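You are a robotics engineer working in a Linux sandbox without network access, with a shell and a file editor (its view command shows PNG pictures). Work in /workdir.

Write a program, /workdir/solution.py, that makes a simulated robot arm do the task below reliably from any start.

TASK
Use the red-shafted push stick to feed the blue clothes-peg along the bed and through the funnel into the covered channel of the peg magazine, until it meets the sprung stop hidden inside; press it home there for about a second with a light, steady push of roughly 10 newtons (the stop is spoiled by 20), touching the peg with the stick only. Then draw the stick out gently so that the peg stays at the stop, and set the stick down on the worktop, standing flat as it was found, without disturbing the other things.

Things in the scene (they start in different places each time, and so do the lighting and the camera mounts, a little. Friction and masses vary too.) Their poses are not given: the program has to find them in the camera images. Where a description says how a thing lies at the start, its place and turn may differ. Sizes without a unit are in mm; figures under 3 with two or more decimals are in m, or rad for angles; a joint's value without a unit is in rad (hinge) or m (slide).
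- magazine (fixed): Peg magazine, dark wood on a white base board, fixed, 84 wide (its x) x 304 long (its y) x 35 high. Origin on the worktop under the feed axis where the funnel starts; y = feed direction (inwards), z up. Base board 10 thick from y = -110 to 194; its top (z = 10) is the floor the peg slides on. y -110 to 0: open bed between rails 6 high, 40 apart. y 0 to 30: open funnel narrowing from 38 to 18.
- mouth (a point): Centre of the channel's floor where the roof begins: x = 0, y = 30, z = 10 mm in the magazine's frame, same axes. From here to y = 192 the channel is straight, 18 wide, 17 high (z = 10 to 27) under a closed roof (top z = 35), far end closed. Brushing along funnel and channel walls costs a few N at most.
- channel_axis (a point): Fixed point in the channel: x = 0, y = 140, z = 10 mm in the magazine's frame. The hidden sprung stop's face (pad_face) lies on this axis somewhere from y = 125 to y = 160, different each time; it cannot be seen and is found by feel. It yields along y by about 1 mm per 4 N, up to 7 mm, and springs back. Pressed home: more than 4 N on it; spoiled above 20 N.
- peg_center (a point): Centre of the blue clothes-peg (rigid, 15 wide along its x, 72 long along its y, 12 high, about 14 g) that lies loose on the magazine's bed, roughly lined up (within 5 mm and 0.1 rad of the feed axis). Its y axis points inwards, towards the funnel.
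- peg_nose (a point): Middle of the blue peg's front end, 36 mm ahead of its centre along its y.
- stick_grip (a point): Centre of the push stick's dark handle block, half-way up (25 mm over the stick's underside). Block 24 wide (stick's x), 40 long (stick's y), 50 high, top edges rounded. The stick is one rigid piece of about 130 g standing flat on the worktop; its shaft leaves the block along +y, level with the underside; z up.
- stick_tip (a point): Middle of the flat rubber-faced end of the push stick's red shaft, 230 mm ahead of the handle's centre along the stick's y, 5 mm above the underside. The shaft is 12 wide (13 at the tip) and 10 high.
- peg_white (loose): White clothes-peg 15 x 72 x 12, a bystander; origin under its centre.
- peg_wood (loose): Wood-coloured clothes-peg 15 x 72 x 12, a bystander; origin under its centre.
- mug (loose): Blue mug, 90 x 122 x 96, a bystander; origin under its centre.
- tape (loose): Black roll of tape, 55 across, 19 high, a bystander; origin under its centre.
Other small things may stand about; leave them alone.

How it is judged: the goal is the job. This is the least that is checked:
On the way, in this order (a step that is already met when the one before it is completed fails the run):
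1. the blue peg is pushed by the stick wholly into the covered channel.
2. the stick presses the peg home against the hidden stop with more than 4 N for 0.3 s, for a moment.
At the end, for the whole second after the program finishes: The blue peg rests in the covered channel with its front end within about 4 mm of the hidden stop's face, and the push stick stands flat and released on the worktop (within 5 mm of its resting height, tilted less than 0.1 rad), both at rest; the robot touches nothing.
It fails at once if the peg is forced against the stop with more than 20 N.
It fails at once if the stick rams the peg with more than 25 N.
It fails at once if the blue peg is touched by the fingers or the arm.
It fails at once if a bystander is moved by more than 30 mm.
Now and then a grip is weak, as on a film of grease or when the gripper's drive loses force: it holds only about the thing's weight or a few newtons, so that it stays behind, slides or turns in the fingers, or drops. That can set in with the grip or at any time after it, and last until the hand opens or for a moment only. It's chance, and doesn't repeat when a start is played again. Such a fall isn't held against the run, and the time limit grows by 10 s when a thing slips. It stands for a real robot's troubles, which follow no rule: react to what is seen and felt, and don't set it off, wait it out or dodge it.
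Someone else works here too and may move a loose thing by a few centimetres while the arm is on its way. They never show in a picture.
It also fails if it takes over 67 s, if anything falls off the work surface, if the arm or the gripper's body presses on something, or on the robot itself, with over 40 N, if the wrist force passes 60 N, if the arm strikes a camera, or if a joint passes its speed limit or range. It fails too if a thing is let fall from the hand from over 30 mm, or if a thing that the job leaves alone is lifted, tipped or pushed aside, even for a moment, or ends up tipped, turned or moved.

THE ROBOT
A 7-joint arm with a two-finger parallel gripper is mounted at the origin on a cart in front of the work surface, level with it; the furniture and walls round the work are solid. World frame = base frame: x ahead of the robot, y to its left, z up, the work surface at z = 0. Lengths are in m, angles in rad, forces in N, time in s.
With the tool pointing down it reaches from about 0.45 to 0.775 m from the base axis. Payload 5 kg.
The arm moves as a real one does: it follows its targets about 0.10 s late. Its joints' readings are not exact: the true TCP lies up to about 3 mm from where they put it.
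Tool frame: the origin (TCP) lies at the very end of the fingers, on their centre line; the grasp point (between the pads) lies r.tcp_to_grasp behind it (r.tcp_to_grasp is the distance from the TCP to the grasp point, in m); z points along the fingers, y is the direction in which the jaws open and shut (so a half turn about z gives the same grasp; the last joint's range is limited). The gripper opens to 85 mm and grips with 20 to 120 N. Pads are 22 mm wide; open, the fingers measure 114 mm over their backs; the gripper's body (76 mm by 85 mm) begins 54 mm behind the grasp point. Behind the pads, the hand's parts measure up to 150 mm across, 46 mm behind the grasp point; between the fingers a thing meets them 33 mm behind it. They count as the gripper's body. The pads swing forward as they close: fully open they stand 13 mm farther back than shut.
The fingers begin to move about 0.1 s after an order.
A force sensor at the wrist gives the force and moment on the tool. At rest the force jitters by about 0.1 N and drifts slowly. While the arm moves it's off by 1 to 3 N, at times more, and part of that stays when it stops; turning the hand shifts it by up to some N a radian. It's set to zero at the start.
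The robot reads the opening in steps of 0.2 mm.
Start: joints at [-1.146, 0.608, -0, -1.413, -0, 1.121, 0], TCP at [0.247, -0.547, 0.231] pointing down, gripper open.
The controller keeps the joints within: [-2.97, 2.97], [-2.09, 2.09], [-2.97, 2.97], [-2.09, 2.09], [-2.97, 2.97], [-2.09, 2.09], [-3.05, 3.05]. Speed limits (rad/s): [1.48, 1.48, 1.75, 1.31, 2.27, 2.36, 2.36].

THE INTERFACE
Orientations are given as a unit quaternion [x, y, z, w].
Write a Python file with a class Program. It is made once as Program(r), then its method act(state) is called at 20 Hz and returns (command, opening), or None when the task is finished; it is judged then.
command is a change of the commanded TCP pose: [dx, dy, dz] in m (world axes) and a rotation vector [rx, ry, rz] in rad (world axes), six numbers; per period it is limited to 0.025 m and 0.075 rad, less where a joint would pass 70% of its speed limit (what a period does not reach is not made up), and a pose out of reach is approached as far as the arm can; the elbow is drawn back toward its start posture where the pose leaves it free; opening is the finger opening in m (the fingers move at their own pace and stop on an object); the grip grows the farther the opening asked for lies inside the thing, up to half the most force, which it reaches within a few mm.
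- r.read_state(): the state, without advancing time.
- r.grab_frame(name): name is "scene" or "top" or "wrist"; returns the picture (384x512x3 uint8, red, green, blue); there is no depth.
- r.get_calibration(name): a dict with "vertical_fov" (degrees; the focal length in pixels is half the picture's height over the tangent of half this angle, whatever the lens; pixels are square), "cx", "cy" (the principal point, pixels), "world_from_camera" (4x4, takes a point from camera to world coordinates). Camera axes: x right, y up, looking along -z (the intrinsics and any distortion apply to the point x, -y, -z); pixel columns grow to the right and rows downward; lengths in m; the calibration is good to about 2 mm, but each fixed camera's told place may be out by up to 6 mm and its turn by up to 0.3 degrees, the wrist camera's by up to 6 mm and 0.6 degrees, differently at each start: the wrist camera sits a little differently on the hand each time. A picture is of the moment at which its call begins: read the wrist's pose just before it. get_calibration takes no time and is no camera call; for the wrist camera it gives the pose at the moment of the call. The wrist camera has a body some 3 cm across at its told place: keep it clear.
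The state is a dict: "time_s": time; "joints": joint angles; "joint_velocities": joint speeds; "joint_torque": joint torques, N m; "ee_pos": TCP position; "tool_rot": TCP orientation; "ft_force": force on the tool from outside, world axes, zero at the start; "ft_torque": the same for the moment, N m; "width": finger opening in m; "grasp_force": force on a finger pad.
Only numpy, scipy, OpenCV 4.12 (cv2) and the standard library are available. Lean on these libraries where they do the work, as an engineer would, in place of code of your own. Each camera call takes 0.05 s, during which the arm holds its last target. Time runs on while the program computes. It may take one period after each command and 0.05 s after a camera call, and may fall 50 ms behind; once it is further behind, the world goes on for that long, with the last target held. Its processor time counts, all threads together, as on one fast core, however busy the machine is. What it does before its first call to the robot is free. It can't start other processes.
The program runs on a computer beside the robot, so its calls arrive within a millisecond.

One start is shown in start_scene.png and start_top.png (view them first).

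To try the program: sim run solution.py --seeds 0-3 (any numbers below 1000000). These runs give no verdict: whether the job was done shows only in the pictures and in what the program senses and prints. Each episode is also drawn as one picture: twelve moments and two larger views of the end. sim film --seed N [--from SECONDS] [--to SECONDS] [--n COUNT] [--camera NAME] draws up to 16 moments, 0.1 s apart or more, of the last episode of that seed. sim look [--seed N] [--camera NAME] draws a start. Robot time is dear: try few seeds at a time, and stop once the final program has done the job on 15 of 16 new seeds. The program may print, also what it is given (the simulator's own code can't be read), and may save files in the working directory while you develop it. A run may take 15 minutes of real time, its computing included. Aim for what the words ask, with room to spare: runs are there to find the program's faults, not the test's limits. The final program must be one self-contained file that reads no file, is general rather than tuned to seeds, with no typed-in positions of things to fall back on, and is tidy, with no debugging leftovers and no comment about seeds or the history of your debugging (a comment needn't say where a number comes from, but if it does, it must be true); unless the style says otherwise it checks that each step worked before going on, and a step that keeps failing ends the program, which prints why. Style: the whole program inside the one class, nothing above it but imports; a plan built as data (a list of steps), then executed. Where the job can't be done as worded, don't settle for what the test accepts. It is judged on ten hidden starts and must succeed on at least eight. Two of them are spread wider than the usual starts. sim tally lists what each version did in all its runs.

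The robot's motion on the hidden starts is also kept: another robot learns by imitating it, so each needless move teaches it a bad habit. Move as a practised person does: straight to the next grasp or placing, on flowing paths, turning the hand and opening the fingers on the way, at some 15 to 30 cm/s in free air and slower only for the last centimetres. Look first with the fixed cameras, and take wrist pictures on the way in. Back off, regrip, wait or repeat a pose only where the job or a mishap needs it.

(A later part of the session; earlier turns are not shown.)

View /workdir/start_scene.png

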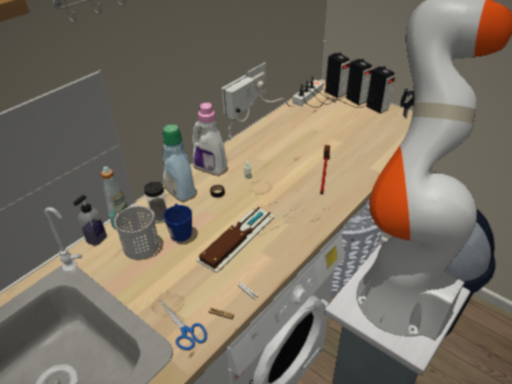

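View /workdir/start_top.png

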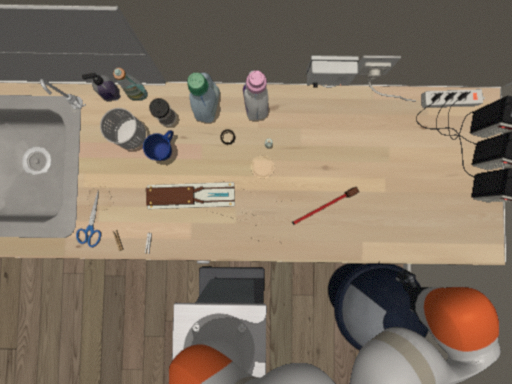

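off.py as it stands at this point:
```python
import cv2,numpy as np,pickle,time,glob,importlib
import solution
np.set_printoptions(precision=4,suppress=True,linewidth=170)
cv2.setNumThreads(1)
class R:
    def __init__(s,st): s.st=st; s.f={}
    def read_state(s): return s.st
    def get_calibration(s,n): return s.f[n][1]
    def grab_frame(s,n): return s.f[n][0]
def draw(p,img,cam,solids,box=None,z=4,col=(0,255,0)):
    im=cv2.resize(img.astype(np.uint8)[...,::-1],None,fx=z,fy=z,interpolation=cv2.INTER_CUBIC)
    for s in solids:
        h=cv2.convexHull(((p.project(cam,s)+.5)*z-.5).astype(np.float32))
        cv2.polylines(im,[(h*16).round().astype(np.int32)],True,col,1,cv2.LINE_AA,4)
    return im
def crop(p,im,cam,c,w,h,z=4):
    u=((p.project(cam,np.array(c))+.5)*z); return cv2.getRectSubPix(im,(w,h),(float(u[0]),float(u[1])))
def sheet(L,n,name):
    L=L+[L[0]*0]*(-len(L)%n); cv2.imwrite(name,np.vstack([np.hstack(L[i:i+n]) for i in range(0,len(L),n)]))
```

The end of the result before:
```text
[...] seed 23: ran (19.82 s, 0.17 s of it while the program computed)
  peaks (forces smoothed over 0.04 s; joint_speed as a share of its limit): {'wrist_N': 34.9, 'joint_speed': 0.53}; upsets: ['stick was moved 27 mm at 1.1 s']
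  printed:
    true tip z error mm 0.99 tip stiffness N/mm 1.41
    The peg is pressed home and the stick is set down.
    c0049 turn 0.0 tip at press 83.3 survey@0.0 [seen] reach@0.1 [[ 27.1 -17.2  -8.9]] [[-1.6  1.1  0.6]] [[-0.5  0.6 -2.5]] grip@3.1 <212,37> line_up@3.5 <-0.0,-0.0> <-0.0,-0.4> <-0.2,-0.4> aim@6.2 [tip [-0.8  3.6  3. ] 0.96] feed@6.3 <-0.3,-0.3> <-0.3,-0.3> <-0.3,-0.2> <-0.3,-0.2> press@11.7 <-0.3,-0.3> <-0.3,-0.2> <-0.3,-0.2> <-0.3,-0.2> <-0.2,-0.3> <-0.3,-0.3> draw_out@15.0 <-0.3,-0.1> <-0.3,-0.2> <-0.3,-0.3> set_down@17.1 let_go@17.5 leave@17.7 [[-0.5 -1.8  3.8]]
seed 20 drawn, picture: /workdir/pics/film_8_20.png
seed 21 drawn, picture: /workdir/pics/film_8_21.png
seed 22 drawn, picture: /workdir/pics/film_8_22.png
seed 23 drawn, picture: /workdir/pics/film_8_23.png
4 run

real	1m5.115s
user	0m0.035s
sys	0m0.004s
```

```bash
cd /workdir; cat > an2.py <<'E'
import pickle,sys,numpy as np
from scipy.spatial.transform import Rotation as Rot
np.set_printoptions(precision=1,suppress=True,linewidth=200,floatmode='fixed')
d=pickle.load(open(f'd/r_{sys.argv[1]}.pkl','rb'))
if len(sys.argv)==2:
    import itertools
    for tag,g in itertools.groupby(d['log'],lambda l:l['tag']):
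        g=list(g); F=np.array([l['st']['ft_force'] for l in g]); T=np.array([l['st']['ft_torque'] for l in g]); i=np.linalg.norm(F,axis=1).argmax()
        print(f"  {tag:9} t{g[0]['st']['time_s']:5.1f} maxF",F[i],'at %.2f'%g[i]['st']['time_s'],'maxTz %.2f'%np.abs(T[:,2]).max(),'cpu %.3f'%max(l['cpu'] for l in g))
else:
    a,b=map(float,sys.argv[2:4]); k=int(sys.argv[4]) if len(sys.argv)>4 else 1
    for l in d['log'][::k]:
        st=l['st']
        if a<=st['time_s']<=b:
            M=Rot.from_euler('z',-l['mag'][3])
            print(f"{st['time_s']:5.2f} {l['tag']:8}",l['held'][:5]*1e3+[230,0,0,0,0],'lead',M.apply(l['cmd'][:3]-st['ee_pos'])*1e3,'F',M.apply(st['ft_force']),'T/.23',M.apply(st['ft_torque'])/.23,f"w{st['width']*1e3:.1f} g{st['grasp_force']:.0f} dr{l['droop']*230:.1f}")
E
for k in b438a 879a7 85826 c0049; do echo $k; python3 an2.py $k; done; python3 an2.py 879a7 2.0 3.7; python3 an2.py 879a7 15 16.3
```

View /workdir/pics/film_8_20.png

```text
b438a
  reach     t  0.0 maxF [-0.5 -3.5  2.1] at 2.29 maxTz 0.04 cpu 0.433
  grip      t  3.5 maxF [-2.7 -0.8 10.7] at 3.84 maxTz 0.04 cpu 0.001
  line_up   t  3.9 maxF [0.7 7.3 0.4] at 4.54 maxTz 0.03 cpu 0.017
  aim       t  6.4 maxF [-1.7  2.4 -1.0] at 6.39 maxTz 0.02 cpu 0.007
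  touch     t  6.5 maxF [ 0.7 -0.4 -2.1] at 9.99 maxTz 0.07 cpu 0.058
  feed      t 10.4 maxF [ 0.3 -1.1 -2.0] at 10.99 maxTz 0.02 cpu 0.009
  press     t 12.6 maxF [-0.3 -9.0 -0.1] at 13.64 maxTz 0.11 cpu 0.008
  draw_out  t 14.1 maxF [-0.4 -8.8  0.2] at 14.09 maxTz 0.09 cpu 0.008
  set_down  t 15.9 maxF [ 0.0 -0.7 -2.4] at 15.94 maxTz 0.02 cpu 0.001
  let_go    t 16.3 maxF [-7.0  6.0 30.8] at 16.39 maxTz 0.06 cpu 0.001
  leave     t 16.5 maxF [0.6 1.2 1.6] at 17.04 maxTz 0.02 cpu 0.054
879a7
  reach     t  0.0 maxF [ 3.0  1.7 -2.0] at 1.63 maxTz 0.02 cpu 0.354
  grip      t  2.9 maxF [-1.0  1.5  8.1] at 3.23 maxTz 0.06 cpu 0.001
  line_up   t  3.3 maxF [0.6 0.2 4.0] at 3.28 maxTz 0.02 cpu 0.019
  aim       t  4.3 maxF [-0.1  2.0 -1.5] at 4.33 maxTz 0.00 cpu 0.007
  touch     t  4.4 maxF [-0.5 -0.6 -2.4] at 5.23 maxTz 0.04 cpu 0.045
  feed      t  7.7 maxF [ 0.8 -0.9 -2.6] at 8.08 maxTz 0.03 cpu 0.008
  press     t  9.8 maxF [-1.7 -8.7 -0.0] at 13.23 maxTz 0.10 cpu 0.008
  draw_out  t 13.4 maxF [-1.7 -8.2 -0.1] at 13.38 maxTz 0.08 cpu 0.008
  set_down  t 15.4 maxF [ 0.2 -2.3 -2.7] at 15.43 maxTz 0.02 cpu 0.001
  let_go    t 15.9 maxF [-10.9   6.6  43.6] at 15.93 maxTz 0.02 cpu 0.001
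  leave     t 16.1 maxF [ 1.3 -0.1 -2.7] at 16.33 maxTz 0.02 cpu 0.068
85826
  reach     t  0.0 maxF [1.2 0.8 4.1] at 2.54 maxTz 0.02 cpu 0.360
  grip      t  3.4 maxF [-2.9  1.6  7.4] at 3.79 maxTz 0.04 cpu 0.002
  line_up   t  3.8 maxF [-0.2  0.1  3.7] at 3.84 maxTz 0.01 cpu 0.028
  set_down  t  4.1 maxF [-0.1 -0.6  2.2] at 4.14 maxTz 0.03 cpu 0.001
  let_go    t  5.5 maxF [0.7 0.2 1.3] at 5.49 maxTz 0.02 cpu 0.001
  relocate  t  5.7 maxF [-0.3 -0.1  0.5] at 5.69 maxTz 0.01 cpu 0.001
  reach     t  5.8 maxF [ 0.0 -0.6 -0.4] at 5.99 maxTz 0.01 cpu 0.049
  grip      t  6.1 maxF [-3.5  1.7  7.9] at 6.44 maxTz 0.05 cpu 0.001
  line_up   t  6.5 maxF [-0.2 -0.1  3.8] at 6.49 maxTz 0.02 cpu 0.037
  aim       t  9.5 maxF [ 2.0  1.3 -0.7] at 9.49 maxTz 0.00 cpu 0.007
  touch     t  9.6 maxF [ 0.5  0.3 -2.0] at 10.39 maxTz 0.04 cpu 0.068
  feed      t 13.1 maxF [-0.4 -0.1 -2.4] at 14.29 maxTz 0.02 cpu 0.010
  press     t 15.2 maxF [ 0.4 -8.7  0.2] at 18.74 maxTz 0.13 cpu 0.010
  draw_out  t 18.8 maxF [ 0.4 -8.4 -0.0] at 18.84 maxTz 0.11 cpu 0.010
  set_down  t 20.9 maxF [-0.3 -0.6 -2.2] at 20.89 maxTz 0.02 cpu 0.001
  let_go    t 21.3 maxF [-4.9  5.1 27.0] at 21.39 maxTz 0.06 cpu 0.001
  leave     t 21.5 maxF [-0.3  0.7  2.5] at 22.14 maxTz 0.03 cpu 0.056
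c0049
  reach     t  0.0 maxF [-2.2 -2.8  2.9] at 1.43 maxTz 0.02 cpu 0.433
  grip      t  3.1 maxF [-1.9  2.0 18.0] at 3.42 maxTz 0.12 cpu 0.001
  line_up   t  3.5 maxF [-0.3  0.8  7.4] at 3.48 maxTz 0.03 cpu 0.029
  aim       t  6.2 maxF [-0.2 -0.3 -0.6] at 6.17 maxTz 0.01 cpu 0.008
  touch     t  6.3 maxF [ 0.0  1.5 -2.1] at 7.42 maxTz 0.04 cpu 0.051
  feed      t  9.5 maxF [-1.3  0.9 -2.4] at 10.78 maxTz 0.02 cpu 0.009
  press     t 11.7 maxF [-2.7 -9.1  0.0] at 14.88 maxTz 0.15 cpu 0.008
  draw_out  t 15.0 maxF [-2.9 -8.7 -0.1] at 15.03 maxTz 0.15 cpu 0.009
  set_down  t 17.1 maxF [-1.1 -2.0 -2.5] at 17.07 maxTz 0.02 cpu 0.001
  let_go    t 17.5 maxF [-9.5  4.0 42.4] at 17.52 maxTz 0.05 cpu 0.001
  leave     t 17.7 maxF [-0.1 -2.5  1.1] at 18.23 maxTz 0.02 cpu 0.048
 2.08 reach    [-166.0  -34.2   85.2  131.0   -0.3] lead [ 1.6 -2.7 -9.5] F [ 0.3 -0.8 -0.5] T/.23 [ 0.0 -0.2 -0.0] w58.0 g0 dr0.0
 2.13 reach    [-165.3  -35.2   81.5  126.3   -0.2] lead [ 0.4 -2.1 -6.6] F [ 0.1  0.5 -0.7] T/.23 [-0.0 -0.1 -0.0] w58.0 g0 dr0.0
 2.18 reach    [-164.7  -36.2   78.2  124.0   -0.1] lead [-0.6 -1.2 -4.5] F [ 0.3 -0.2 -0.9] T/.23 [-0.1 -0.1 -0.1] w58.0 g0 dr0.0
 2.23 reach    [-164.7  -36.8   76.0  124.9   -0.1] lead [-0.8 -0.7 -5.5] F [ 0.2 -0.0 -0.0] T/.23 [-0.0 -0.0  0.0] w58.0 g0 dr0.0
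 2.28 reach    [-164.9  -37.2   74.4  127.4    0.0] lead [-0.8 -0.3 -8.8] F [-0.4 -0.3  1.3] T/.23 [ 0.0  0.0 -0.0] w58.0 g0 dr0.0
 2.33 reach    [-165.2  -37.5   72.2  129.9    0.3] lead [ -0.5  -0.1 -12.9] F [ 0.2 -0.2  2.2] T/.23 [-0.0 -0.0  0.0] w58.0 g0 dr0.0
 2.38 reach    [-165.5  -37.7   68.5  132.0    0.4] lead [ -0.3   0.1 -15.6] F [0.3 0.7 2.5] T/.23 [-0.0  0.1  0.0] w58.0 g0 dr0.0
 2.43 reach    [-165.7  -37.8   63.5  133.7    0.4] lead [ -0.2   0.2 -16.6] F [0.9 1.4 1.0] T/.23 [-0.0 -0.0 -0.0] w58.0 g0 dr0.0
 2.48 reach    [-165.8  -37.7   57.8  134.9    0.2] lead [ -0.1   0.1 -16.5] F [ 0.3 -0.9  1.0] T/.23 [-0.1  0.0 -0.0] w58.0 g0 dr0.0
 2.53 reach    [-165.8  -37.7   51.8  135.6    0.1] lead [ -0.0   0.1 -16.0] F [ 0.3 -0.1  1.2] T/.23 [-0.0 -0.0 -0.0] w58.0 g0 dr0.0
 2.58 reach    [-165.8  -37.6   46.0  136.0   -0.0] lead [ -0.0   0.0 -15.3] F [-0.9 -0.5  0.3] T/.23 [-0.0 -0.1  0.0] w58.0 g0 dr0.0
 2.63 reach    [-165.8  -37.6   40.4  136.2   -0.1] lead [ -0.0  -0.0 -14.6] F [ 0.7 -0.3  0.0] T/.23 [-0.0 -0.0  0.0] w58.0 g0 dr0.0
 2.68 reach    [-165.8  -37.6   35.0  136.3   -0.1] lead [ -0.0  -0.0 -13.9] F [-0.5 -0.4 -1.0] T/.23 [-0.0  0.0  0.0] w58.0 g0 dr0.0
 2.73 reach    [-165.8  -37.5   29.9  136.4   -0.1] lead [ -0.0  -0.0 -13.2] F [-0.4 -0.1 -0.5] T/.23 [ 0.0  0.0 -0.1] w58.0 g0 dr0.0
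 2.78 reach    [-165.8  -37.6   25.0  136.5   -0.1] lead [ -0.0  -0.0 -12.6] F [ 0.9  0.5 -1.0] T/.23 [-0.0  0.0  0.0] w58.0 g0 dr0.0
 2.83 reach    [-165.8  -37.6   20.3  136.5   -0.1] lead [ -0.0  -0.0 -11.9] F [-0.6  0.1 -0.1] T/.23 [-0.1  0.0 -0.1] w58.0 g0 dr0.0
 2.88 grip     [-165.8  -37.6   15.9  136.5   -0.1] lead [ -0.0  -0.0 -15.9] F [-0.2 -0.4 -1.6] T/.23 [ 0.0  0.0 -0.1] w58.0 g0 dr0.0
 2.93 grip     [-165.9  -37.6   11.5  136.5    0.0] lead [  0.0   0.0 -11.5] F [-0.2  0.5  1.3] T/.23 [ 0.0 -0.0 -0.0] w58.0 g0 dr0.0
 2.98 grip     [-165.9  -37.7    5.9  136.5    0.1] lead [ 0.0  0.1 -5.9] F [-0.1  0.7 -2.5] T/.23 [-0.0  0.1 -0.1] w58.0 g0 dr0.0
 3.03 grip     [-165.8  -37.4    2.0  136.5   -0.3] lead [-0.1 -0.2 -2.0] F [ 1.0  0.6 -2.5] T/.23 [ 0.0 -0.1 -0.1] w52.2 g0 dr0.0
 3.08 grip     [-165.8  -37.4    0.7  136.5   -0.3] lead [-0.1 -0.2 -0.7] F [ 0.1  0.1 -1.0] T/.23 [-0.0  0.0 -0.0] w44.8 g0 dr0.0
 3.13 grip     [-165.8  -37.5    0.3  136.5   -0.2] lead [-0.1 -0.1 -0.3] F [ 0.1 -0.1 -0.3] T/.23 [-0.0  0.0 -0.0] w37.4 g0 dr0.0
 3.18 grip     [-165.8  -37.5    0.2  136.5   -0.1] lead [-0.0 -0.1 -0.2] F [ 0.0 -0.1 -0.1] T/.23 [-0.1  0.0 -0.0] w29.7 g0 dr0.0
 3.23 grip     [-165.8  -37.6    0.3  136.5   -0.0] lead [-0.0  0.0 -0.3] F [1.3 1.2 8.1] T/.23 [ 1.4 -1.2  0.3] w23.4 g58 dr0.0
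 3.28 line_up  [-165.9  -37.8    0.4  136.5    0.2] lead [0.1 0.2 0.5] F [ 0.3 -0.5  4.0] T/.23 [-0.4 -0.5 -0.0] w23.4 g59 dr0.0
 3.38 line_up  [-165.9  -37.7    0.4  136.5    0.1] lead [0.0 0.1 3.1] F [-0.2 -0.7 -0.1] T/.23 [-0.5  0.0 -0.1] w23.4 g59 dr0.0
 3.43 line_up  [-165.8  -37.5    0.8  136.5   -0.0] lead [0.0 0.0 7.1] F [ 0.3 -0.1 -3.0] T/.23 [-0.0  0.1  0.0] w23.4 g59 dr0.0
 3.48 line_up  [-165.8  -37.4    2.3  136.5   -0.2] lead [ 0.0 -0.0 11.1] F [ 0.6  0.7 -3.2] T/.23 [-0.0  0.2  0.0] w23.4 g59 dr0.0
 3.53 line_up  [-165.7  -37.3    5.3  136.4   -0.3] lead [ 0.1  0.1 12.1] F [ 0.3  0.7 -3.5] T/.23 [-0.1  0.1 -0.0] w23.4 g59 dr0.0
 3.58 line_up  [-165.7  -37.3    9.5  136.1   -0.2] lead [ 0.3  0.4 10.1] F [ 0.4 -0.1 -2.2] T/.23 [-0.1  0.1 -0.0] w23.4 g59 dr0.0
 3.63 line_up  [-165.7  -37.3   13.8  135.5    0.0] lead [0.7 1.1 6.2] F [-0.3  0.5 -0.9] T/.23 [-0.0  0.2 -0.1] w23.4 g59 dr0.0
 3.68 line_up  [-165.6  -37.2   17.0  134.6    0.3] lead [1.9 3.0 3.0] F [-0.2 -0.3  0.0] T/.23 [-0.0  0.2 -0.0] w23.4 g59 dr0.0
15.03 draw_out [-86.4   0.0  13.3  -0.3  -0.1] lead [-23.1  -0.0  -0.1] F [-0.1 -0.2 -0.4] T/.23 [-0.0  0.2 -0.0] w23.4 g59 dr0.0
15.08 draw_out [-95.0   0.0  13.3  -0.4  -0.1] lead [-23.0  -0.0  -0.1] F [ 0.2 -0.1 -1.2] T/.23 [0.0 0.1 0.0] w23.4 g59 dr0.0
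15.13 draw_out [-103.5    0.0   13.3   -0.4   -0.1] lead [-23.0  -0.0  -0.1] F [ 0.7  0.6 -0.6] T/.23 [-0.0  0.2 -0.1] w23.4 g59 dr0.0
15.18 draw_out [-112.0    0.0   13.3   -0.4   -0.1] lead [-22.5  -0.0  -0.5] F [-0.0  1.9 -2.2] T/.23 [ 0.0  0.2 -0.0] w23.4 g59 dr0.0
15.23 draw_out [-120.5    0.0   13.2   -0.4   -0.1] lead [-20.0  -0.0  -2.7] F [ 0.5  0.3 -1.0] T/.23 [-0.0  0.2  0.0] w23.4 g59 dr0.0
15.28 draw_out [-128.7    0.0   12.9   -0.5    0.0] lead [-15.2  -0.0  -5.5] F [-0.2 -0.8 -1.9] T/.23 [0.0 0.5 0.0] w23.4 g59 dr0.0
15.33 draw_out [-135.9   -0.0   11.7   -0.7    0.2] lead [-9.7  0.0 -6.7] F [-1.5 -0.0 -1.4] T/.23 [-0.0  0.8  0.0] w23.4 g59 dr0.0
15.38 draw_out [-141.1   -0.0    9.5   -0.9    0.3] lead [-4.9  0.0 -5.5] F [-2.2  0.1 -1.6] T/.23 [-0.0  0.8 -0.0] w23.4 g59 dr0.0
15.43 set_down [-144.2    0.1    7.0   -1.0    0.3] lead [-1.8 -0.1 -3.6] F [-2.3 -0.6 -2.7] T/.23 [ 0.0  0.6 -0.0] w23.4 g59 dr0.0
15.48 set_down [-145.6    0.2    5.2   -0.9    0.1] lead [-0.4 -0.2 -2.4] F [-0.6 -0.2 -2.0] T/.23 [-0.0  0.4 -0.0] w23.4 g59 dr0.0
15.53 set_down [-146.2    0.2    4.1   -0.8   -0.1] lead [ 0.2 -0.2 -1.9] F [-0.2 -0.1 -2.0] T/.23 [-0.0  0.3 -0.0] w23.4 g59 dr0.0
15.58 set_down [-146.3    0.2    3.3   -0.6   -0.1] lead [ 0.3 -0.2 -1.7] F [-0.0 -0.2 -1.7] T/.23 [-0.0  0.2 -0.0] w23.4 g59 dr0.0
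15.63 set_down [-146.3    0.1    2.7   -0.4   -0.1] lead [ 0.3 -0.1 -1.7] F [ 0.2 -0.3 -1.2] T/.23 [-0.1  0.1 -0.1] w23.4 g59 dr0.0
15.68 set_down [-146.3    0.1    2.1   -0.3   -0.1] lead [ 0.3 -0.1 -1.7] F [ 0.4 -0.8 -1.2] T/.23 [0.0 0.2 0.0] w23.4 g59 dr0.0
15.73 set_down [-146.3    0.1    1.5   -0.3   -0.1] lead [ 0.3 -0.1 -1.7] F [ 0.3 -0.8 -1.0] T/.23 [ 0.0  0.1 -0.0] w23.4 g59 dr0.0
15.78 set_down [-146.4    0.1    0.9   -0.3   -0.1] lead [ 0.4 -0.1 -1.7] F [ 0.6 -0.5 -1.1] T/.23 [ 0.0  0.1 -0.1] w23.4 g59 dr0.0
15.83 set_down [-146.3    0.1    0.3   -0.3   -0.1] lead [ 0.3 -0.1 -1.7] F [-0.2 -0.4 -0.5] T/.23 [-0.0 -0.1  0.0] w23.4 g59 dr0.0
15.88 let_go   [-146.4    0.1    0.1   -0.4   -0.2] lead [ 0.4 -0.1  0.0] F [ 3.7  8.9 36.6] T/.23 [ 8.3 -3.5 -0.0] w23.4 g63 dr0.0
15.93 let_go   [-146.4    0.1    0.0   -0.4   -0.2] lead [ 0.4 -0.1  0.0] F [ 4.6 11.9 43.6] T/.23 [11.0 -4.7  0.1] w23.4 g65 dr0.0
15.98 let_go   [-146.4   -0.0    0.2   -0.3   -0.1] lead [ 0.4  0.0 -0.2] F [ 1.3  3.0 10.5] T/.23 [ 2.3 -1.6  0.1] w23.4 g60 dr0.0
16.03 let_go   [-146.4   -0.0    0.2   -0.3    0.0] lead [ 0.4  0.0 -0.1] F [-0.2  0.0  0.1] T/.23 [ 0.0 -0.0  0.1] w29.3 g0 dr0.0
16.08 leave    [-146.4    0.0    0.2   -0.4   -0.0] lead [ 0.4 -0.0  0.8] F [ 0.1 -0.1  0.4] T/.23 [ 0.0 -0.1 -0.0] w36.7 g0 dr0.0
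16.13 leave    [-146.4    0.1    0.2   -0.4   -0.0] lead [ 0.4 -0.1  3.4] F [-0.0 -0.3  0.0] T/.23 [-0.1 -0.0 -0.0] w44.0 g0 dr0.0
16.18 leave    [-146.3    0.1    0.7   -0.4   -0.1] lead [ 0.3 -0.1  7.2] F [ 0.2 -0.1 -1.2] T/.23 [-0.0 -0.0 -0.1] w51.5 g0 dr0.0
16.23 leave    [-146.3    0.2    2.3   -0.3   -0.2] lead [ 0.3 -0.2 11.8] F [ 0.7 -0.4 -1.6] T/.23 [-0.0 -0.0 -0.1] w57.6 g0 dr0.0
16.28 leave    [-146.2    0.2    5.4   -0.3   -0.2] lead [ 0.2 -0.2 16.6] F [-0.2 -0.4 -2.8] T/.23 [ 0.1  0.0 -0.0] w58.0 g0 dr0.0
```

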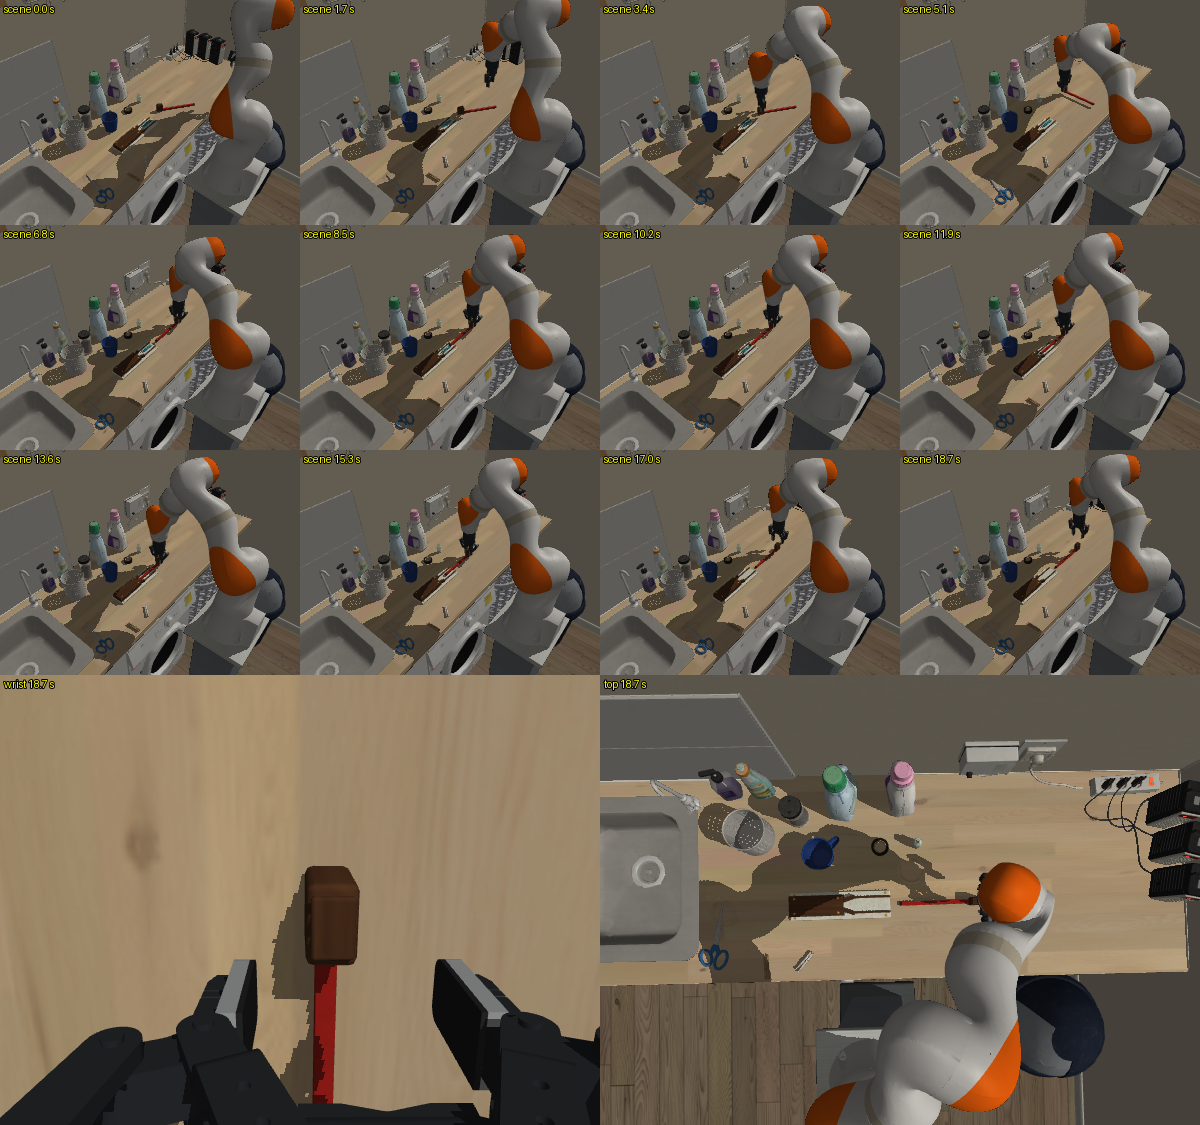

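```bash
cd /workdir; python3 an2.py b438a 3.9 6.5 2; python3 an2.py b438a 12.5 14.6; python3 an2.py 85826 3.7 4.4; cat > t3.py <<'E'
from off import *
A=[]
for k in ['b438a','879a7','85826','c0049']:
    d=pickle.load(open(f'd/r_{k}.pkl','rb')); L=d['log']
    print(k,'set-down z',[round(l['held'][2]*1e3,2) for l in L if l['tag']=='let_go'][-1], 'dist at t', [(round(l['st']['time_s'],1),round(np.linalg.norm(l['st']['ee_pos']-[x for x in L if x['tag']=='grip'][0]['cmd'][:3]),2)) for l in L[14:36:4]])
    A+=[p['img'][...,::-1] for p in d['pics'] if p['tag'] in('reach','grip')][:4]
    r=R(L[0]['st']); p=solution.Program(r); pic=d['pics'][0]; pic=pic['img'].astype(np.float32),pic['cam']; p.magazine=d['mag_in']['top']
    s=p.find_stick(pic,.15); v=p.overhead(pic[0],pic[1]@p.frame(p.magazine)@p.frame(s),.008,[-.04,-.003],.001,(300,7)).mean(0)
    red=v[:,0]-v[:,1]; lum=v[:,0]+v[:,1]+v[:,2]; x=np.arange(300)-40
    m=np.median(red[100:220]); print('  red end',x[240:][np.argmax(red[240:]<(m+red[285])/2)],'red start',x[50:][np.argmax(red[50:]>(m+red[45])/2)],'body end',x[255:][np.argmax(lum[255:]>(lum[240]+lum[290])/2)])
sheet(A,4,'m.png')
E
python3 t3.py
```

View /workdir/m.png

```text
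 3.99 line_up  [  40.3   -5.8    0.4 2472.3   -0.0] lead [-0.1  0.0  3.1] F [-0.8 -0.5 -0.3] T/.23 [-0.5  0.2 -0.0] w23.4 g59 dr0.0
 4.09 line_up  [  40.3   -5.6    2.3 2471.9   -0.2] lead [-2.2 -1.5 11.2] F [-0.2  0.4 -2.7] T/.23 [-0.1 -0.1 -0.0] w23.4 g59 dr0.0
 4.19 line_up  [  39.0   -6.4    9.6 2464.7   -0.2] lead [-8.5 -5.3 10.2] F [-0.3  0.4 -1.5] T/.23 [ 0.1 -0.4 -0.1] w23.4 g59 dr0.0
 4.29 line_up  [  33.3  -10.2   17.2 2435.7    0.1] lead [-16.6 -10.0   2.8] F [ 1.6  1.2 -0.6] T/.23 [ 0.1 -0.5 -0.1] w23.4 g59 dr0.0
 4.39 line_up  [  21.8  -17.2   19.6 2376.2    0.0] lead [-34.1 -20.6   0.4] F [ 3.1  2.0 -1.0] T/.23 [ 0.5 -1.1  0.0] w23.4 g59 dr0.0
 4.54 line_up  [  -3.3  -32.5   20.0 2247.4   -0.2] lead [-34.4 -20.9   0.0] F [ 7.2 -0.7  0.4] T/.23 [ 0.4 -0.9 -0.0] w23.4 g59 dr0.0
 4.64 line_up  [ -27.1  -46.9   20.1 2127.0   -0.1] lead [-33.7 -20.5  -0.1] F [ 0.8 -1.9 -2.2] T/.23 [-0.1  0.0 -0.0] w23.4 g59 dr0.0
 4.74 line_up  [ -50.4  -61.1   20.0 2007.7   -0.1] lead [-33.4 -20.4  -0.0] F [ 0.1  0.0 -1.8] T/.23 [-0.1 -0.1 -0.1] w23.4 g59 dr0.0
 4.84 line_up  [ -73.8  -75.3   20.0 1888.3   -0.0] lead [-33.3 -20.0  -0.0] F [-1.0 -0.4 -0.5] T/.23 [-0.2  0.1 -0.0] w23.4 g59 dr0.0
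 4.94 line_up  [ -95.8  -88.6   20.0 1773.1    0.0] lead [-32.5 -17.7   0.0] F [ 0.8  1.0 -1.1] T/.23 [-0.3  0.0 -0.0] w23.4 g59 dr0.0
 5.04 line_up  [-117.2 -100.3   20.0 1649.5    0.1] lead [-29.1 -13.3   0.0] F [-0.8 -0.5 -1.3] T/.23 [-0.3  0.1  0.1] w23.4 g59 dr0.0
 5.14 line_up  [-137.1 -109.3   20.0 1516.4    0.1] lead [-24.7  -7.3   0.0] F [ 0.0 -2.9 -1.2] T/.23 [-0.3  0.2 -0.0] w23.4 g59 dr0.0
 5.29 line_up  [-155.8 -114.9   19.9 1360.0   -0.0] lead [-18.0  -0.9   0.1] F [ 0.4  0.3 -0.2] T/.23 [-0.2 -0.4  0.0] w23.4 g59 dr0.0
 5.39 line_up  [-168.3 -115.7   20.0 1224.5    0.1] lead [-14.2   4.7   0.0] F [-2.1 -0.2 -1.9] T/.23 [-0.4  0.3  0.0] w23.4 g59 dr0.0
 5.49 line_up  [-178.4 -112.5   19.9 1078.3    0.1] lead [-8.7 10.7  0.1] F [-1.0  0.6 -1.2] T/.23 [-0.4  0.4 -0.0] w23.4 g59 dr0.0
 5.59 line_up  [-184.9 -105.3   19.9  931.2    0.0] lead [-3.2 15.2  0.1] F [-1.4  0.4 -0.5] T/.23 [-0.3  0.4  0.0] w23.4 g59 dr0.0
 5.69 line_up  [-187.4  -94.8   20.0  794.1    0.0] lead [ 1.2 19.5  0.0] F [-0.7  1.7  0.1] T/.23 [-0.3  0.3 -0.0] w23.4 g59 dr0.0
 5.79 line_up  [-186.9  -81.3   20.0  661.8   -0.0] lead [ 4.2 22.1 -0.1] F [ 0.0  0.4 -0.1] T/.23 [-0.2  0.2 -0.0] w23.4 g59 dr0.0
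 5.89 line_up  [-184.2  -65.8   20.0  530.5   -0.0] lead [ 6.8 24.9 -0.3] F [ 0.7 -0.8 -1.3] T/.23 [-0.3  0.3  0.1] w23.4 g59 dr0.0
 6.04 line_up  [-179.2  -46.7   19.9  375.0    0.2] lead [ 9.4 24.1 -0.7] F [-1.2 -1.0 -1.7] T/.23 [-0.5  0.4 -0.0] w23.4 g59 dr0.0
 6.14 line_up  [-172.8  -29.9   19.4  239.6    0.1] lead [13.4 22.3 -1.2] F [-0.4 -0.7  1.1] T/.23 [-0.1  0.4  0.1] w23.4 g59 dr0.0
 6.24 line_up  [-163.4  -13.5   18.6  109.6   -0.2] lead [15.3 12.7 -1.6] F [0.3 0.7 0.1] T/.23 [0.4 0.2 0.0] w23.4 g59 dr0.0
 6.34 line_up  [-152.7   -3.8   17.5   32.3   -0.1] lead [10.7  3.8 -1.3] F [ 0.9  1.6 -0.8] T/.23 [ 0.4 -0.0 -0.0] w23.4 g59 dr0.0
 6.49 touch    [-155.2    3.7   16.4    1.2    5.6] lead [ 5.4 -0.0 -0.2] F [-1.4 -0.0 -1.4] T/.23 [ 0.0  0.4 -0.1] w23.4 g59 dr1.3
12.54 feed     [37.5  0.3 13.3 -2.5  0.1] lead [ 5.5 -0.3 -0.1] F [ 0.6  0.2 -1.8] T/.23 [ 0.0  0.1 -0.0] w23.4 g59 dr1.3
12.59 press    [40.2  0.2 13.3 -2.4  0.1] lead [ 3.5 -0.2 -0.1] F [ 1.3 -0.3 -1.1] T/.23 [-0.1 -0.2  0.0] w23.4 g59 dr1.3
12.64 press    [41.9  0.2 13.3 -2.2  0.0] lead [ 2.8 -0.2 -0.1] F [ 0.7  0.0 -1.5] T/.23 [-0.1 -0.0  0.0] w23.4 g59 dr1.3
12.69 press    [42.9  0.2 13.3 -2.3  0.1] lead [ 2.8 -0.2 -0.1] F [-0.4 -0.2 -1.3] T/.23 [ 0.0  0.2 -0.0] w23.4 g59 dr1.3
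12.74 press    [43.8  0.3 13.3 -2.4  0.1] lead [ 2.9 -0.3 -0.1] F [-0.4 -0.1 -1.6] T/.23 [-0.0  0.1  0.0] w23.4 g59 dr1.3
12.79 press    [44.7  0.3 13.3 -2.5  0.1] lead [ 3.0 -0.3 -0.1] F [-0.2 -0.3 -1.5] T/.23 [ 0.0  0.2 -0.1] w23.4 g59 dr1.3
12.84 press    [45.7  0.3 13.3 -2.5  0.1] lead [ 3.0 -0.3 -0.1] F [ 0.1 -0.4 -1.5] T/.23 [0.0 0.2 0.0] w23.4 g59 dr1.3
12.89 press    [46.7  0.3 13.3 -2.5  0.1] lead [ 3.0 -0.3 -0.1] F [-0.3 -0.4 -1.1] T/.23 [-0.0  0.2  0.0] w23.4 g59 dr1.3
12.94 press    [47.7  0.3 13.3 -2.5  0.1] lead [ 3.0 -0.3 -0.1] F [-0.4  0.1 -0.9] T/.23 [-0.1  0.2 -0.0] w23.4 g59 dr1.3
12.99 press    [48.7  0.3 13.3 -2.5  0.2] lead [ 2.6 -0.3 -0.1] F [-2.3 -0.2 -0.6] T/.23 [0.2 2.0 0.2] w23.4 g59 dr1.3
13.04 press    [49.5  0.2 13.3 -2.6  0.4] lead [ 2.0 -0.2 -0.1] F [-4.5 -0.2 -0.6] T/.23 [0.2 4.2 0.3] w23.4 g59 dr1.3
13.09 press    [50.1  0.2 13.3 -2.7  0.6] lead [ 1.5 -0.2 -0.1] F [-6.5  0.2 -0.0] T/.23 [0.2 5.9 0.4] w23.4 g59 dr1.3
13.19 press    [50.6  0.2 13.4 -2.8  0.8] lead [ 1.0 -0.2 -0.2] F [-8.5  0.5 -0.1] T/.23 [0.3 7.0 0.3] w23.4 g59 dr1.3
13.24 press    [50.6  0.2 13.4 -3.0  0.9] lead [ 1.0 -0.2 -0.2] F [-8.8  0.2  0.0] T/.23 [0.3 7.2 0.4] w23.4 g59 dr1.3
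13.29 press    [50.6  0.2 13.4 -3.0  0.9] lead [ 1.0 -0.2 -0.2] F [-8.9  0.2 -0.1] T/.23 [0.3 7.4 0.4] w23.4 g59 dr1.3
13.34 press    [50.6  0.2 13.4 -3.0  0.9] lead [ 0.9 -0.2 -0.2] F [-8.8  0.4  0.1] T/.23 [0.3 7.4 0.5] w23.4 g59 dr1.3
13.39 press    [50.6  0.2 13.4 -3.0  0.9] lead [ 0.9 -0.2 -0.2] F [-8.9  0.2 -0.1] T/.23 [0.3 7.4 0.4] w23.4 g59 dr1.3
13.44 press    [50.6  0.2 13.4 -3.0  0.9] lead [ 1.0 -0.2 -0.2] F [-8.6  0.2 -0.1] T/.23 [0.3 7.3 0.4] w23.4 g59 dr1.3
13.49 press    [50.6  0.2 13.4 -3.0  0.9] lead [ 1.0 -0.2 -0.2] F [-8.7  0.3  0.1] T/.23 [0.4 7.4 0.4] w23.4 g59 dr1.3
13.54 press    [50.6  0.2 13.4 -3.0  0.9] lead [ 0.9 -0.2 -0.2] F [-8.9  0.1  0.0] T/.23 [0.3 7.4 0.4] w23.4 g59 dr1.3
13.59 press    [50.6  0.2 13.4 -3.0  1.0] lead [ 1.0 -0.2 -0.2] F [-8.7  0.4  0.1] T/.23 [0.3 7.4 0.4] w23.4 g59 dr1.3
13.64 press    [50.6  0.2 13.4 -3.0  1.0] lead [ 0.9 -0.2 -0.2] F [-9.0  0.4 -0.1] T/.23 [0.4 7.4 0.4] w23.4 g59 dr1.3
13.74 press    [50.6  0.2 13.4 -3.0  1.0] lead [ 0.9 -0.2 -0.2] F [-8.8  0.4  0.1] T/.23 [0.3 7.4 0.5] w23.4 g59 dr1.3
13.79 press    [50.6  0.2 13.4 -3.0  0.9] lead [ 1.0 -0.2 -0.2] F [-8.6  0.2  0.2] T/.23 [0.3 7.4 0.4] w23.4 g59 dr1.3
13.84 press    [50.6  0.2 13.4 -3.0  0.9] lead [ 1.0 -0.2 -0.2] F [-8.8  0.3 -0.0] T/.23 [0.3 7.4 0.3] w23.4 g59 dr1.3
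13.89 press    [50.6  0.2 13.4 -3.0  0.9] lead [ 1.0 -0.2 -0.2] F [-8.6  0.1 -0.0] T/.23 [0.3 7.5 0.5] w23.4 g59 dr1.3
13.94 press    [50.6  0.2 13.4 -3.0  1.0] lead [ 1.0 -0.2 -0.2] F [-8.8  0.3  0.0] T/.23 [0.3 7.4 0.4] w23.4 g59 dr1.3
13.99 press    [50.6  0.2 13.4 -3.0  1.0] lead [ 0.9 -0.2 -0.2] F [-8.8  0.1 -0.0] T/.23 [0.3 7.4 0.4] w23.4 g59 dr1.3
14.04 press    [50.6  0.2 13.4 -3.0  1.0] lead [ 0.9 -0.2 -0.2] F [-8.9  0.4 -0.0] T/.23 [0.3 7.5 0.4] w23.4 g59 dr1.3
14.09 draw_out [50.6  0.2 13.4 -3.0  1.0] lead [ 0.2 -0.2 -0.2] F [-8.8  0.5  0.2] T/.23 [0.3 7.5 0.4] w23.4 g59 dr1.3
14.14 draw_out [50.6  0.2 13.4 -3.0  0.9] lead [-0.7 -0.2 -0.2] F [-7.8  0.4 -0.1] T/.23 [0.2 6.8 0.4] w23.4 g59 dr1.3
14.19 draw_out [50.3  0.2 13.4 -2.8  0.8] lead [-1.5 -0.2 -0.2] F [-7.0  0.4 -0.1] T/.23 [0.3 5.7 0.3] w23.4 g59 dr1.3
14.24 draw_out [49.7  0.2 13.3 -2.8  0.7] lead [-1.9 -0.2 -0.1] F [-4.6  0.8 -0.6] T/.23 [0.2 3.9 0.2] w23.4 g59 dr1.3
14.29 draw_out [49.0  0.2 13.3 -2.7  0.5] lead [-2.2 -0.2 -0.1] F [-1.4  0.8 -1.1] T/.23 [0.1 1.8 0.1] w23.4 g59 dr1.3
14.34 draw_out [48.2  0.3 13.3 -2.6  0.3] lead [-3.5 -0.3 -0.1] F [ 0.6 -0.6 -1.2] T/.23 [-0.1  0.2 -0.0] w23.4 g59 dr1.3
14.39 draw_out [47.3  0.3 13.3 -2.5  0.1] lead [-5.4 -0.3 -0.1] F [ 0.8 -0.5 -1.3] T/.23 [-0.0  0.0 -0.0] w23.4 g59 dr1.3
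14.49 draw_out [44.8  0.3 13.3 -2.5  0.1] lead [-5.4 -0.3 -0.1] F [ 1.3 -0.8 -1.0] T/.23 [-0.0 -0.0 -0.0] w23.4 g59 dr1.3
14.54 draw_out [43.2  0.3 13.3 -2.4  0.0] lead [-7.0 -0.3 -0.1] F [ 0.7 -0.4 -1.9] T/.23 [-0.1  0.0  0.0] w23.4 g59 dr1.3
14.59 draw_out [40.9  0.2 13.3 -2.3  0.1] lead [-8.6 -0.2 -0.1] F [ 0.6 -0.4 -1.8] T/.23 [-0.0  0.0 -0.0] w23.4 g59 dr1.3
 3.74 grip     [   54.5   -69.6     0.2 -3176.5     0.1] lead [-0.0 -0.1 -0.2] F [-0.1 -0.0  0.1] T/.23 [-0.1  0.0  0.0] w29.7 g0 dr0.0
 3.79 grip     [   54.5   -69.6     0.3 -3176.5     0.0] lead [-0.0  0.0 -0.3] F [1.8 2.8 7.4] T/.23 [ 1.8 -1.0 -0.2] w23.4 g59 dr0.0
 3.84 line_up  [   54.4   -69.8     0.4 -3176.5    -0.1] lead [0.0 0.1 0.5] F [0.1 0.2 3.7] T/.23 [-0.2 -0.1  0.0] w23.4 g59 dr0.0
 3.94 line_up  [   54.4   -69.7     0.4 -3176.5    -0.1] lead [-0.0  0.1  3.1] F [-0.1 -0.6 -0.4] T/.23 [-0.4  0.1  0.0] w23.4 g59 dr0.0
 3.99 line_up  [   54.5   -69.6     0.8 -3176.5     0.1] lead [-0.4  0.2  7.1] F [ 0.5 -0.1 -1.7] T/.23 [ 0.0 -0.2 -0.0] w23.4 g59 dr0.0
 4.04 line_up  [   54.5   -69.4     2.3 -3175.9     0.2] lead [-1.4  0.6 11.2] F [ 0.5 -0.4 -2.0] T/.23 [-0.1 -0.1  0.0] w23.7 g25 dr0.0
 4.09 set_down [   54.3   -69.3     5.3 -3173.6     0.2] lead [-1.2  0.4  7.6] F [-0.6 -0.4 -1.7] T/.23 [-0.0 -0.1 -0.1] w23.9 g11 dr0.0
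 4.14 set_down [   53.8   -69.1     9.3 -3167.9     0.2] lead [-0.7  0.2  3.0] F [-0.6  0.2  2.2] T/.23 [ 0.1 -0.0 -0.1] w23.9 g10 dr0.0
 4.19 set_down [   53.2   -69.2    11.7 -3164.5    -0.2] lead [-0.1  0.3  0.0] F [-0.5  0.1  1.1] T/.23 [-0.1  0.0 -0.1] w23.9 g9 dr0.0
 4.24 set_down [   53.1   -69.1    12.1 -3163.2    -0.3] lead [ 0.0  0.2 -1.0] F [-0.0  0.0 -0.0] T/.23 [0.0 0.0 0.0] w23.9 g7 dr0.0
 4.29 set_down [   53.0   -69.1    11.8 -3162.7    -0.2] lead [ 0.1  0.2 -1.3] F [ 0.0 -0.1  0.8] T/.23 [-0.5  0.0 -0.0] w23.9 g7 dr0.0
 4.34 set_down [   53.0   -69.0    11.3 -3162.5    -0.2] lead [ 0.0  0.2 -1.4] F [-0.3 -0.3  0.8] T/.23 [-0.5  0.0  0.0] w23.9 g7 dr0.0
 4.39 set_down [   53.1   -69.0    10.7 -3162.4    -0.2] lead [ 0.0  0.2 -1.4] F [-0.0 -0.3  0.7] T/.23 [-0.6 -0.0  0.0] w23.9 g7 dr0.0
b438a set-down z 0.64 dist at t [(1.0, np.float64(0.42)), (1.2, np.float64(0.37)), (1.4, np.float64(0.32)), (1.6, np.float64(0.27)), (1.8, np.float64(0.22)), (2.0, np.float64(0.17))]
  red end 227 red start 24 body end 235
879a7 set-down z 0.17 dist at t [(0.9, np.float64(0.31)), (1.1, np.float64(0.26)), (1.3, np.float64(0.21)), (1.6, np.float64(0.16)), (1.8, np.float64(0.12)), (2.1, np.float64(0.09))]
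  red end 223 red start 27 body end 233
85826 set-down z 0.2 dist at t [(0.9, np.float64(0.42)), (1.1, np.float64(0.37)), (1.3, np.float64(0.32)), (1.5, np.float64(0.27)), (1.7, np.float64(0.22)), (2.0, np.float64(0.17))]
  red end 226 red start 27 body end 233
c0049 set-down z 0.42 dist at t [(1.0, np.float64(0.33)), (1.2, np.float64(0.28)), (1.4, np.float64(0.23)), (1.6, np.float64(0.17)), (1.8, np.float64(0.14)), (2.1, np.float64(0.11))]
  red end 225 red start 32 body end 237
```

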